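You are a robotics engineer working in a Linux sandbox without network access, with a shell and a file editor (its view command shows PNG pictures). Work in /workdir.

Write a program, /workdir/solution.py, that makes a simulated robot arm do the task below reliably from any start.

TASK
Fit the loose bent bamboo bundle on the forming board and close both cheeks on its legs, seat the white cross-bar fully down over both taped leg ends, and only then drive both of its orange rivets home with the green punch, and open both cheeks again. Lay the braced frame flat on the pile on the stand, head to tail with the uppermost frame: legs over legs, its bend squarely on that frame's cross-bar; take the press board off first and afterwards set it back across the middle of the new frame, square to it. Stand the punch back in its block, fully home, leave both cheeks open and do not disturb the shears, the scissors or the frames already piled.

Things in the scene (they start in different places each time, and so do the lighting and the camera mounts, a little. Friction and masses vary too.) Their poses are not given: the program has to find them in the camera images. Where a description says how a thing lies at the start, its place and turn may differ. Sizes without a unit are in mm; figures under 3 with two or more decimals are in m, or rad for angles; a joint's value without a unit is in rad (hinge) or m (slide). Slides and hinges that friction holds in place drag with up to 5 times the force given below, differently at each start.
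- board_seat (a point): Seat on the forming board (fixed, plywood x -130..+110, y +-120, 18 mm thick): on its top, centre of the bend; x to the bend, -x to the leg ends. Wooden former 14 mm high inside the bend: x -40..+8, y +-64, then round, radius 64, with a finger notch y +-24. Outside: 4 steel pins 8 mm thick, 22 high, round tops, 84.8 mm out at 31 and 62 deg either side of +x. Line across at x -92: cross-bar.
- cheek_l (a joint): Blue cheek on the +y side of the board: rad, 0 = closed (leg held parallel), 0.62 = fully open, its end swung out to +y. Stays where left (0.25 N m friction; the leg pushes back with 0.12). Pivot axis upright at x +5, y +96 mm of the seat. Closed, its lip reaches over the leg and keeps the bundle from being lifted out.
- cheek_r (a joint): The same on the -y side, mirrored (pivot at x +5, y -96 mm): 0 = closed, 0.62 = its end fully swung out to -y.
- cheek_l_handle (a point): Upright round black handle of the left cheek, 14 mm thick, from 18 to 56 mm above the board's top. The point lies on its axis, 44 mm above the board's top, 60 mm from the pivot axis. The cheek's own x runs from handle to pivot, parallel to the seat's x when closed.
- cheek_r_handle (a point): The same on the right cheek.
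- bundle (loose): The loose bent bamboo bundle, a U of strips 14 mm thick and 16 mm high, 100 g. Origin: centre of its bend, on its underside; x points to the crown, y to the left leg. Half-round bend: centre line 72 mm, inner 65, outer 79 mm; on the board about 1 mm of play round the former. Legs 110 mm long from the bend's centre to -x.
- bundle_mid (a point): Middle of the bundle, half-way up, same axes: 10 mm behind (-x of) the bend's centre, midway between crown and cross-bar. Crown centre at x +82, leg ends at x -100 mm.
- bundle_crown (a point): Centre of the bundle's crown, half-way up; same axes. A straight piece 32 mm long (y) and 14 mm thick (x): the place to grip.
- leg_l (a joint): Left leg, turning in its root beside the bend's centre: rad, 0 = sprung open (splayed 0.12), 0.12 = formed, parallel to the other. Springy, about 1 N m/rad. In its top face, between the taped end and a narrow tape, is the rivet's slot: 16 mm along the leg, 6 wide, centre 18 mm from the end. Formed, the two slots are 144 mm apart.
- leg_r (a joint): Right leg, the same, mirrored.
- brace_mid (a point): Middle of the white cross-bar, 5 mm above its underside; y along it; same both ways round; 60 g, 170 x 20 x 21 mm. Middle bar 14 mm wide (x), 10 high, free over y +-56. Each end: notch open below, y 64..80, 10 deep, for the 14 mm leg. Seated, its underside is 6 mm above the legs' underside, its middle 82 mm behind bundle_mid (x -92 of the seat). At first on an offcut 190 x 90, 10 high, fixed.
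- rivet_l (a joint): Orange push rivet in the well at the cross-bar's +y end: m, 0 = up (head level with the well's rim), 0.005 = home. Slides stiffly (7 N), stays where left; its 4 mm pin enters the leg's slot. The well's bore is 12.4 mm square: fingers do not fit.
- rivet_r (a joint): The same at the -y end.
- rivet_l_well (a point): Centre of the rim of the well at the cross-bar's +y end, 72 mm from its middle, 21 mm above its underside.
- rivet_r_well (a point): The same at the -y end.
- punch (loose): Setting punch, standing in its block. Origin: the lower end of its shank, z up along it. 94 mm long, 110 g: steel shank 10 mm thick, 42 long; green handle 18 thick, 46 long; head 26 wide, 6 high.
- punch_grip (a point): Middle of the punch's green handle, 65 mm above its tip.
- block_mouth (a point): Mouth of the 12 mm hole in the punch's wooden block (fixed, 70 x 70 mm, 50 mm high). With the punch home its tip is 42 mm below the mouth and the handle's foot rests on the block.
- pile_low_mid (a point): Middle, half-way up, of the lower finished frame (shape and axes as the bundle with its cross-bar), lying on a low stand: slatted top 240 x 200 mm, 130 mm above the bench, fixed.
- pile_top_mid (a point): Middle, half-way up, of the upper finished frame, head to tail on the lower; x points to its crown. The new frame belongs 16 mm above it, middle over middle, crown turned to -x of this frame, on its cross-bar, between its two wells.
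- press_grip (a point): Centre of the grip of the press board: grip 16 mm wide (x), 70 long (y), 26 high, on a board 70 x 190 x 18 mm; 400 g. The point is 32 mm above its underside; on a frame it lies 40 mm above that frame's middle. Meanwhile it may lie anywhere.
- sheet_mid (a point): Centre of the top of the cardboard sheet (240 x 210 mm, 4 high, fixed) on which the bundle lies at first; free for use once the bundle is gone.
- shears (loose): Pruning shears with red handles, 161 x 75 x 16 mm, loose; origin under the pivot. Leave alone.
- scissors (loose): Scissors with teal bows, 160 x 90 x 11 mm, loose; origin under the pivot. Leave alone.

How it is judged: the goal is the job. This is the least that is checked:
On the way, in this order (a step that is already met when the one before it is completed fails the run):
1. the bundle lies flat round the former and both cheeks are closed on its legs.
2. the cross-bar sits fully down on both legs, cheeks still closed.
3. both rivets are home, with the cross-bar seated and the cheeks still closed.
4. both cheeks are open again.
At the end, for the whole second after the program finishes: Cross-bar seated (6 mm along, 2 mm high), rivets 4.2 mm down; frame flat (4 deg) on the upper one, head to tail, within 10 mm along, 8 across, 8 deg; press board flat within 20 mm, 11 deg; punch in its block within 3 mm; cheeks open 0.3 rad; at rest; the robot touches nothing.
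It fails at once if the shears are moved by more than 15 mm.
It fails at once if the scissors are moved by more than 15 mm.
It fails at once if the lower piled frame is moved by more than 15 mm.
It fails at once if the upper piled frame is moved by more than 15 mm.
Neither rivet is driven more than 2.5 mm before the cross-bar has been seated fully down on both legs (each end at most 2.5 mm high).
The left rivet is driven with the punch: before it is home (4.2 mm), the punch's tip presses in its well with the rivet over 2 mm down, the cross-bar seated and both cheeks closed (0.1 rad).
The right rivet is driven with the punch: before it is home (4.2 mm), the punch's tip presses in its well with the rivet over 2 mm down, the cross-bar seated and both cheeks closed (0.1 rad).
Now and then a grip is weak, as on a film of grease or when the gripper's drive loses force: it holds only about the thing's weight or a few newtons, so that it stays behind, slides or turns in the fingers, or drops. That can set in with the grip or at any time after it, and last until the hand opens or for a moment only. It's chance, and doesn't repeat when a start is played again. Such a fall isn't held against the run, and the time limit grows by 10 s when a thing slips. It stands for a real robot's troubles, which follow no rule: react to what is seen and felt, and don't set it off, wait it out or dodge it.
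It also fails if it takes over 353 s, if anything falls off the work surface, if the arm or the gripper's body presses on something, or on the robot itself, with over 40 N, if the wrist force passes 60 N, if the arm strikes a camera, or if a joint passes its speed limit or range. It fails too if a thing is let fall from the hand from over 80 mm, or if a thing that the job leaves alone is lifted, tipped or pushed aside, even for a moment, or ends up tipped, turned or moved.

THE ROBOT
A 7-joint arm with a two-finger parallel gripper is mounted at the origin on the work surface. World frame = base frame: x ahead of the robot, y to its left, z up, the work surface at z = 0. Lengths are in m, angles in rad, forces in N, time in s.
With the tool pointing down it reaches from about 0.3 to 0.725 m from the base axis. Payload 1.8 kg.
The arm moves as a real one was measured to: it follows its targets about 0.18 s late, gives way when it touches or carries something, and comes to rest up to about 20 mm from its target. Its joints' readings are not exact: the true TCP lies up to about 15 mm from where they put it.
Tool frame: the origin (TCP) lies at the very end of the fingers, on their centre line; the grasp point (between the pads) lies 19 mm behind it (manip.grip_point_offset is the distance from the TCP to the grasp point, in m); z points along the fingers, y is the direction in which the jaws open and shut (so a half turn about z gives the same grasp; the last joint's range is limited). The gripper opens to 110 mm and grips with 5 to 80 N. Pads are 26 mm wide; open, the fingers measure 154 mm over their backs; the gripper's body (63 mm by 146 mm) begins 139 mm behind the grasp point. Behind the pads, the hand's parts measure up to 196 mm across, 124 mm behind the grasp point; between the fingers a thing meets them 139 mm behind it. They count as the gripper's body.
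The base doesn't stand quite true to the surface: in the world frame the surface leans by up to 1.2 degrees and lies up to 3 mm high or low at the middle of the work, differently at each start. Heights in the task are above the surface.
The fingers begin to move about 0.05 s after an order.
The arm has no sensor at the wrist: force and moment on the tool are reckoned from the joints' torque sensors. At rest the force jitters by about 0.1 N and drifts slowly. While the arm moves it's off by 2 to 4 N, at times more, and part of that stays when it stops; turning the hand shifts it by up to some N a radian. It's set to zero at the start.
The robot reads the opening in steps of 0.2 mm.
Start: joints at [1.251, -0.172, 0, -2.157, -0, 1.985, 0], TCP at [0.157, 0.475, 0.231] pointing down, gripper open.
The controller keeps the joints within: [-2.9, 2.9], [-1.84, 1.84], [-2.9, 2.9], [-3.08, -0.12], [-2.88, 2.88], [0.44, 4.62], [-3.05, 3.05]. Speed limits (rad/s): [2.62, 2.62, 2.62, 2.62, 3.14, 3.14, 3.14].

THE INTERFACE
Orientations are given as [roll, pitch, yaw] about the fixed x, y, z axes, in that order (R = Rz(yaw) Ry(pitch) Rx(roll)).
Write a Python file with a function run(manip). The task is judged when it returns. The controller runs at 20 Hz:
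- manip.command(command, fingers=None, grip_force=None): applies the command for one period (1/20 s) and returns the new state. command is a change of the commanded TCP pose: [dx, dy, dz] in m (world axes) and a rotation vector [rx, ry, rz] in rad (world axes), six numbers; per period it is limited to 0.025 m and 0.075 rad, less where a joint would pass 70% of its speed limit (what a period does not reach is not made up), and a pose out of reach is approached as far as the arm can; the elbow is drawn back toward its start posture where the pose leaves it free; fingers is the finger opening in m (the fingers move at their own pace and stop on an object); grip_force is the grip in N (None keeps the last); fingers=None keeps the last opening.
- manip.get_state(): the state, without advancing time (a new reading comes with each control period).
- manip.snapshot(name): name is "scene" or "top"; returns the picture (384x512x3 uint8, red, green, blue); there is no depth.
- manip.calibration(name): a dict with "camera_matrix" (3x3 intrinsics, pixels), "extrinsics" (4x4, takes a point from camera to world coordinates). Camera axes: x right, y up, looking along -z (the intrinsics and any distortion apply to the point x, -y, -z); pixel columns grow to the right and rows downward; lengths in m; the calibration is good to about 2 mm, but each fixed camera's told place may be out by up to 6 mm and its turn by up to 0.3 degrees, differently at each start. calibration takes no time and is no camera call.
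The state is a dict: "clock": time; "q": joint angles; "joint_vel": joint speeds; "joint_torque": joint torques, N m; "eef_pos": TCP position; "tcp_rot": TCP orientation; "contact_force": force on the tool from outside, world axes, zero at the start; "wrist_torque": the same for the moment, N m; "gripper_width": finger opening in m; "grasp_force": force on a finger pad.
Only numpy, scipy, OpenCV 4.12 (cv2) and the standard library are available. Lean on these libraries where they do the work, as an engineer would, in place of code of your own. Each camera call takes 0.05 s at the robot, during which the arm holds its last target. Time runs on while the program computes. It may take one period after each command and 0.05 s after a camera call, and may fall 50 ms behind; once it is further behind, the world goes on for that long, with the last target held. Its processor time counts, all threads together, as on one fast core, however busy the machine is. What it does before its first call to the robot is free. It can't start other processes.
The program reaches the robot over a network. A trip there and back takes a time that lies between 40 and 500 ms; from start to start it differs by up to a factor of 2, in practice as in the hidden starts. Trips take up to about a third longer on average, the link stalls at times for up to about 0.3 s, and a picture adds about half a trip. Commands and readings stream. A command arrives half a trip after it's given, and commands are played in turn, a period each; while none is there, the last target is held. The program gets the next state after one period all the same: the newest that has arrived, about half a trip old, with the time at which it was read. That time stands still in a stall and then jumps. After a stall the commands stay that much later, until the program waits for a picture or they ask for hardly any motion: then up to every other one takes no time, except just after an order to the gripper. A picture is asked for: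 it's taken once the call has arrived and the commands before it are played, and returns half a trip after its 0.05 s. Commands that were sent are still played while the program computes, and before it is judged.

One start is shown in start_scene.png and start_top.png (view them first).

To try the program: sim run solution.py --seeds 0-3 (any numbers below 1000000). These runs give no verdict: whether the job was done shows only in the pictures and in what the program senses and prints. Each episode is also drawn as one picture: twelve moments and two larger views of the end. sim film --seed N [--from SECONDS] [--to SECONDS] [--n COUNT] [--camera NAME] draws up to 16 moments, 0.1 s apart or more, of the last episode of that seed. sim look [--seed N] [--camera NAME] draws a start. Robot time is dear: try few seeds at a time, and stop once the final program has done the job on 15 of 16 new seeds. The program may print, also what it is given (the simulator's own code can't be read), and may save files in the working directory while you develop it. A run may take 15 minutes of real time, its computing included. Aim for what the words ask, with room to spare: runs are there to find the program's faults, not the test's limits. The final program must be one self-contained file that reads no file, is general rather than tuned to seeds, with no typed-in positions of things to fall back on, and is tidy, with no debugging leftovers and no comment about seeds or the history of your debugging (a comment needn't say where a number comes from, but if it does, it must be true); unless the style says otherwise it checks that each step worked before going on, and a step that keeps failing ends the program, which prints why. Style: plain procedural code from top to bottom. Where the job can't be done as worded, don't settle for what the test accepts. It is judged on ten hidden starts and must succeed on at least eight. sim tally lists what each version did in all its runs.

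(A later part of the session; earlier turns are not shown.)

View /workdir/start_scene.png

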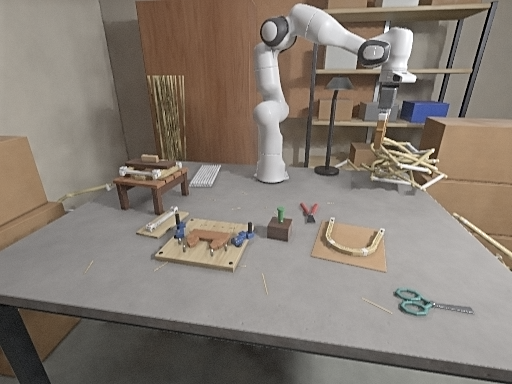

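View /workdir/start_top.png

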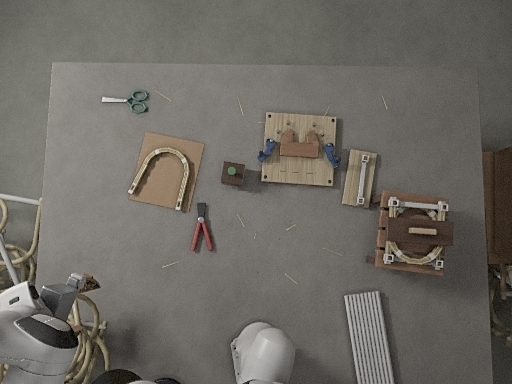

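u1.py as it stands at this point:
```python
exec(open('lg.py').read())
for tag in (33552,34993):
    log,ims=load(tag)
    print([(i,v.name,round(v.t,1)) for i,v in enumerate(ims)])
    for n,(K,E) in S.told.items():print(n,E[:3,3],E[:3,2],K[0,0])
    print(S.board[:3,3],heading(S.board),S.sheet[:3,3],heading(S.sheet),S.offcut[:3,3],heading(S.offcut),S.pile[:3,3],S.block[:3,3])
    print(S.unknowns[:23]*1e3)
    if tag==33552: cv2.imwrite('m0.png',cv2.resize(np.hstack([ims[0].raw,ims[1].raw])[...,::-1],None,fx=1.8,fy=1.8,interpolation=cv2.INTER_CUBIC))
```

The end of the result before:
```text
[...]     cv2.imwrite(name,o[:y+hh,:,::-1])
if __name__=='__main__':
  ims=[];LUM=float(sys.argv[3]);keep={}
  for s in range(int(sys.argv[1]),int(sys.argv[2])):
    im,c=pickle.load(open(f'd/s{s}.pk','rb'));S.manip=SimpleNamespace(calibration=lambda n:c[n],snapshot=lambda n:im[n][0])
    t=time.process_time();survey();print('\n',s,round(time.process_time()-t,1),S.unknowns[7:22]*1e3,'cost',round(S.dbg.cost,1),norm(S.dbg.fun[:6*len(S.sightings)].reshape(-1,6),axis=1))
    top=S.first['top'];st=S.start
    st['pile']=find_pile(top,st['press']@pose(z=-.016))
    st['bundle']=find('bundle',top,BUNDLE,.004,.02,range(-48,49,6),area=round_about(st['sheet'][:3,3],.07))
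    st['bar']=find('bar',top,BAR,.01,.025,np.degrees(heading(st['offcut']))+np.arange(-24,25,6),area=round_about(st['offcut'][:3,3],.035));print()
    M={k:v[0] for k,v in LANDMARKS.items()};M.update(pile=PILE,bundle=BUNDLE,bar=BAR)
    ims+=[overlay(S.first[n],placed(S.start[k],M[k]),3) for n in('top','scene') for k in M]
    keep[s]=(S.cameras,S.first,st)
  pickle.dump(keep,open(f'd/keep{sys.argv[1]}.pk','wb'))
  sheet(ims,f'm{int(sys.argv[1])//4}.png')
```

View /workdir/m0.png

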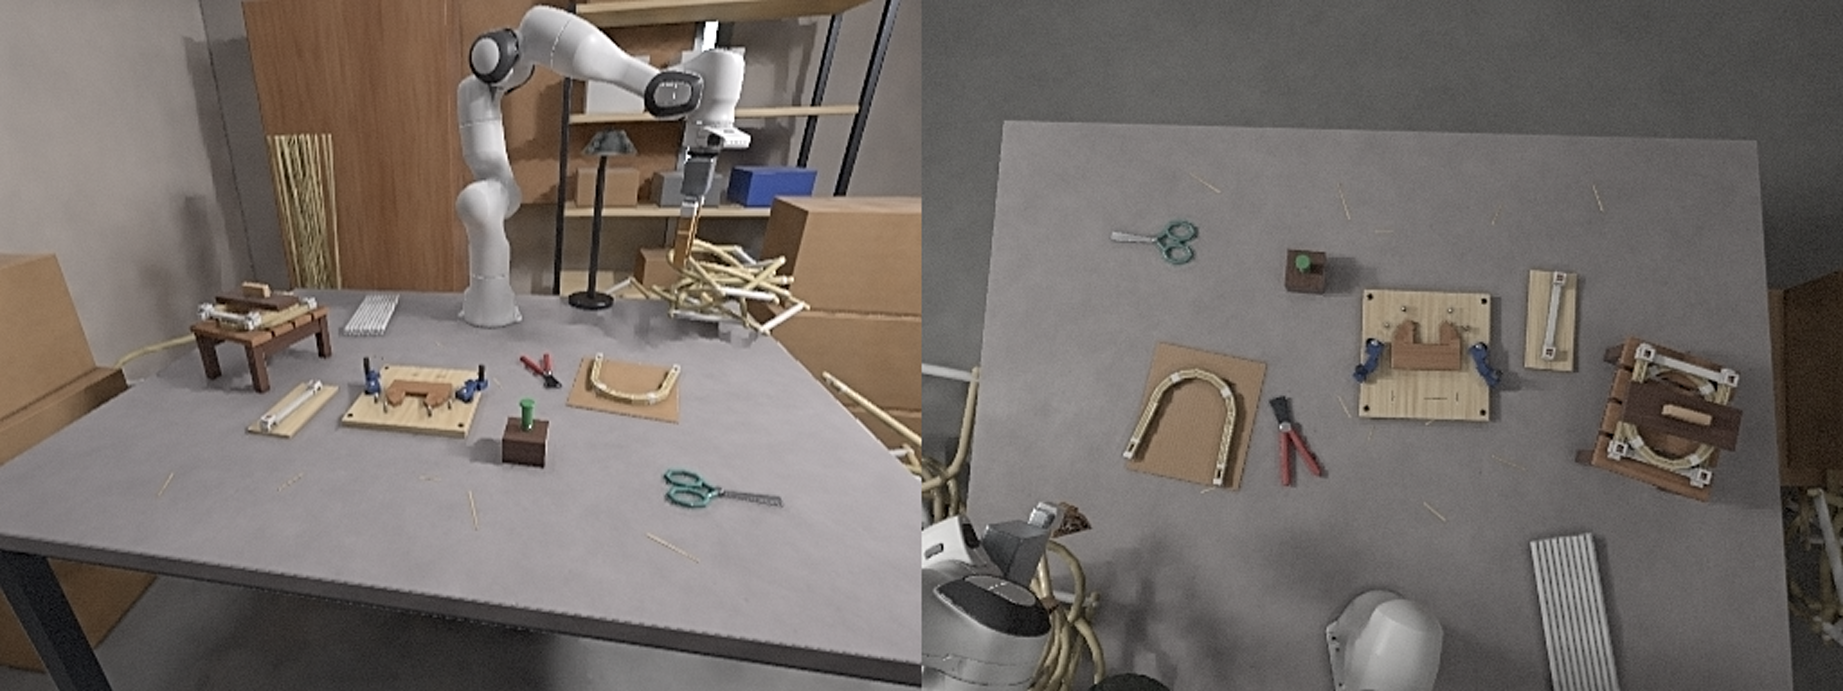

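```bash
cd /workdir && export OMP_NUM_THREADS=1 OPENBLAS_NUM_THREADS=1; cat > u1.py <<'E'
exec(open('lg.py').read())
log,ims=load(33552)
L=[l for l in log if 299<=l[2]['clock']<=353];t=np.array([l[2]['clock'] for l in L])
P=np.array([offset(l[3]@inverse(ACROSS),S.board) for l in L])*1e3
tip=np.array([(inverse(S.board)@l[3]@pose(z=.046))[:3,3] for l in L])*1e3
f=lambda p:np.c_[p[:,0]+92,abs(p[:,1])-72].clip(-7,7)
plot('pl.png',[('tcp',t,f(P)),('tip',t,f(tip)),('rot',t,P[:,3:].clip(-60,60)),('z',t,(tip[:,2]-27).clip(-8,4)),('F',t,[l[2]['contact_force'] for l in L]),('w',t,[[l[2]['gripper_width']*1e3] for l in L])],W=1900,H=220)
out=[]
for i in (15,16,17,18,19):
    v=ims[i];low,(w,h),area=window(S.cameras[v.name],placed(S.board,BOARD),8)
    a=v.raw[max(0,low[1]-(35 if v.name=='scene' else 0)):low[1]+h,low[0]:low[0]+w];out.append(cv2.resize(a,None,fx=6,fy=6,interpolation=cv2.INTER_CUBIC))
sheet(out,'m0.png')
E
python3 u1.py
```

View /workdir/pl.png

View /workdir/m0.png

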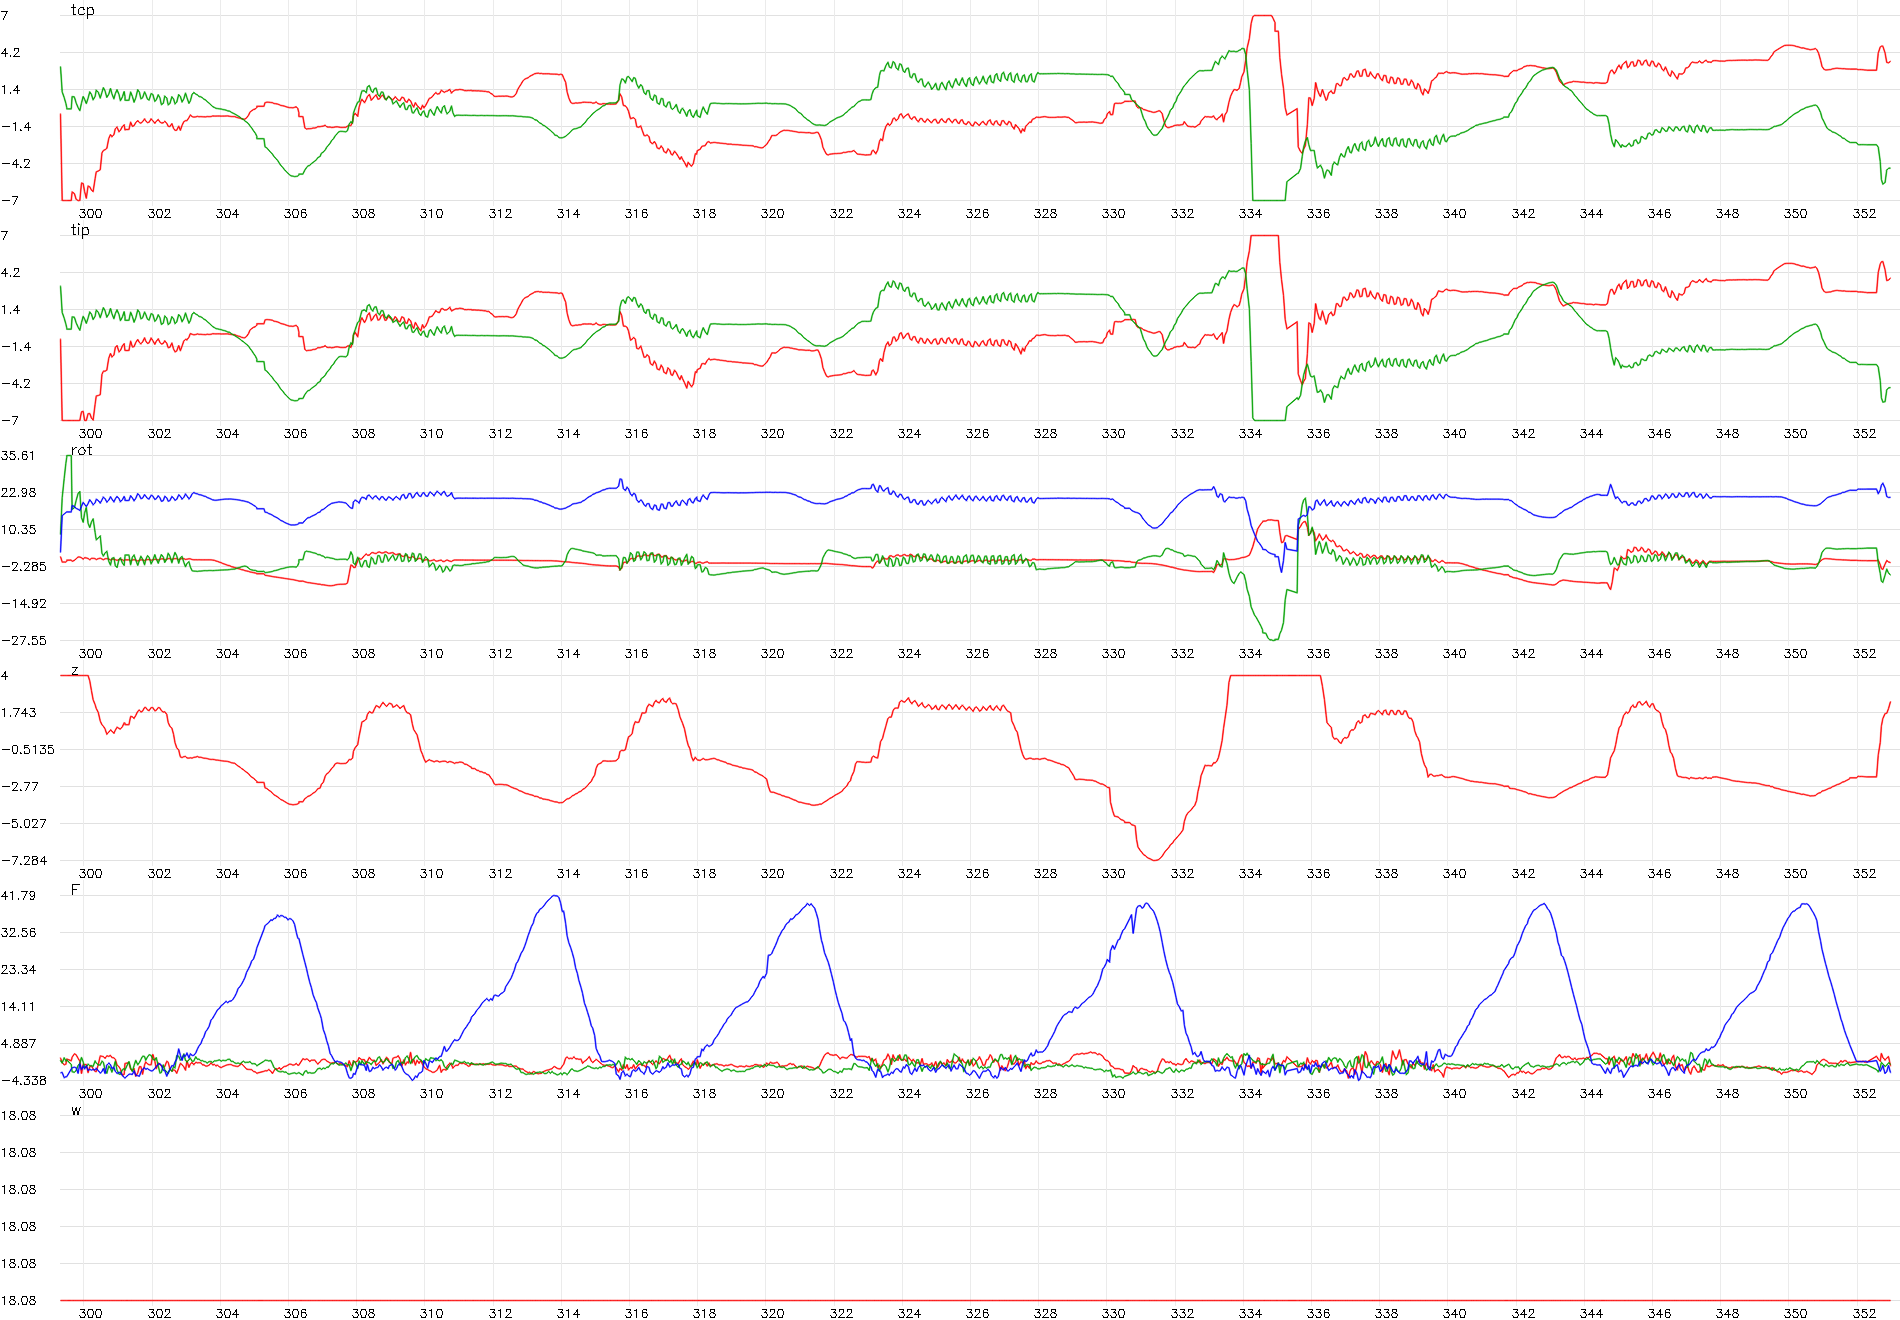

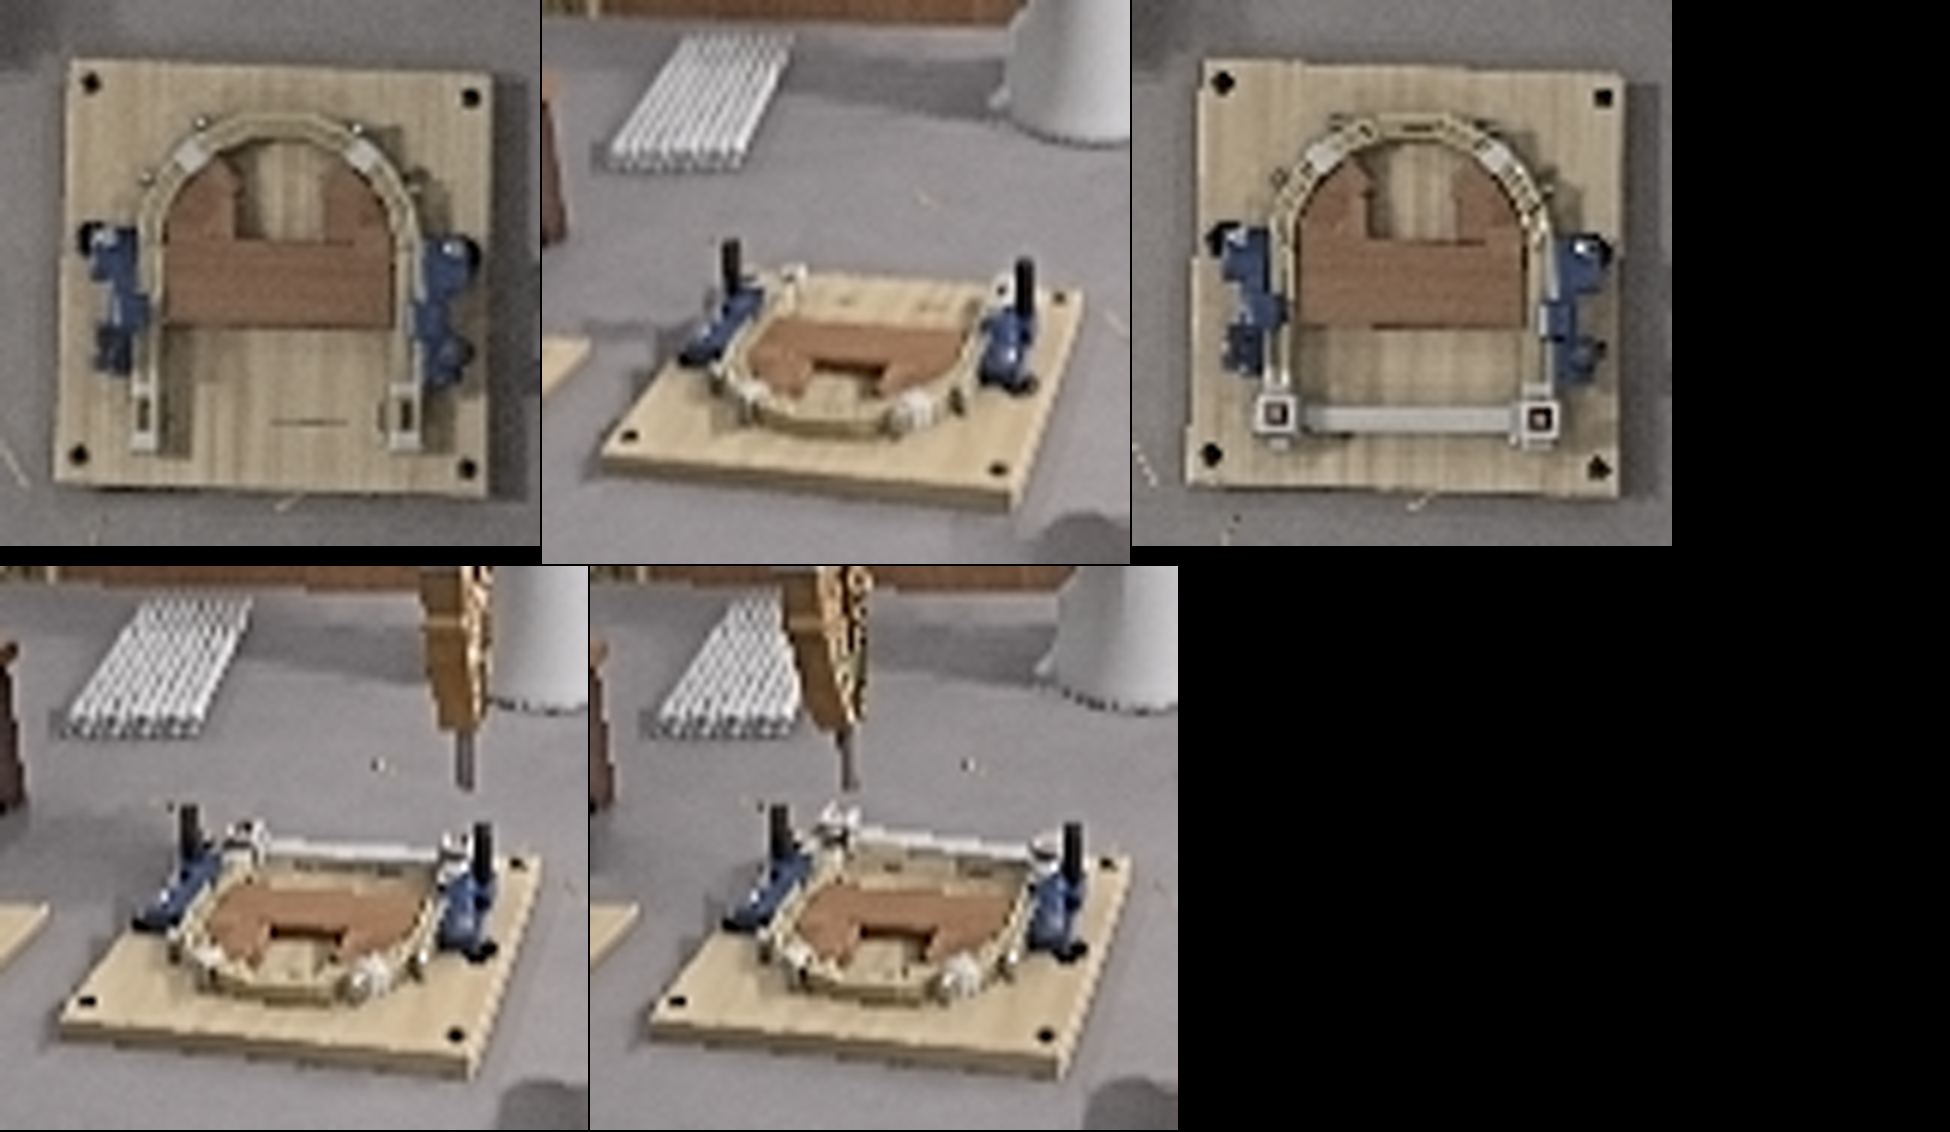

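```bash
cd /workdir && sim film --seed 2 --from 330.5 --to 337.5 --n 12 --camera scene; sim film --seed 2 --from 302 --to 353 --n 2 --camera scene; sim --help
```

```text
picture: /workdir/pics/part_1_2.png
picture: /workdir/pics/part_2_2.png
usage: sim [-h] {run,look,film,tally} ...

positional arguments:
  {run,look,film,tally}

options:
  -h, --help            show this help message and exit
```

View /workdir/pics/part_1_2.png

```bash
cd /workdir && sim film --help; python3 -c "
import cv2
for n in (1,2):print(cv2.imread(f'pics/part_{n}_2.png').shape)"
```

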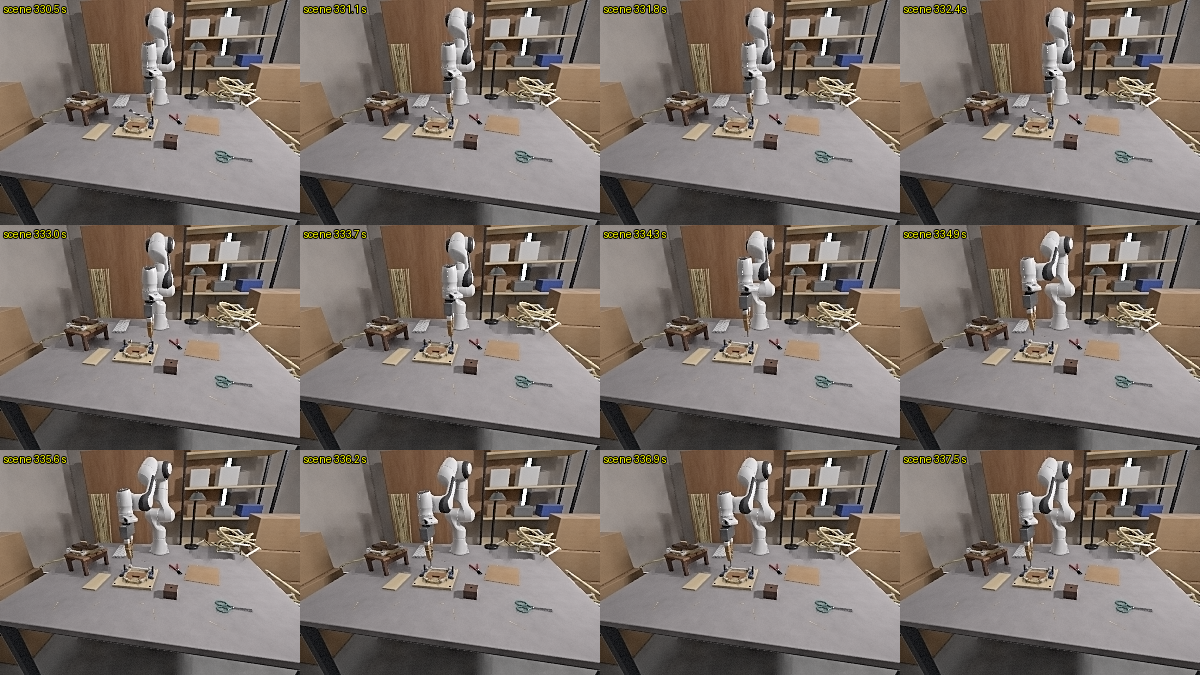

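```text
usage: sim film [-h] [--seed SEED] [--from START] [--to STOP] [--n N]
                [--camera CAMERA]

options:
  -h, --help       show this help message and exit
  --seed SEED
  --from START
  --to STOP
  --n N
  --camera CAMERA
(675, 1200, 3)
(450, 1200, 3)
```

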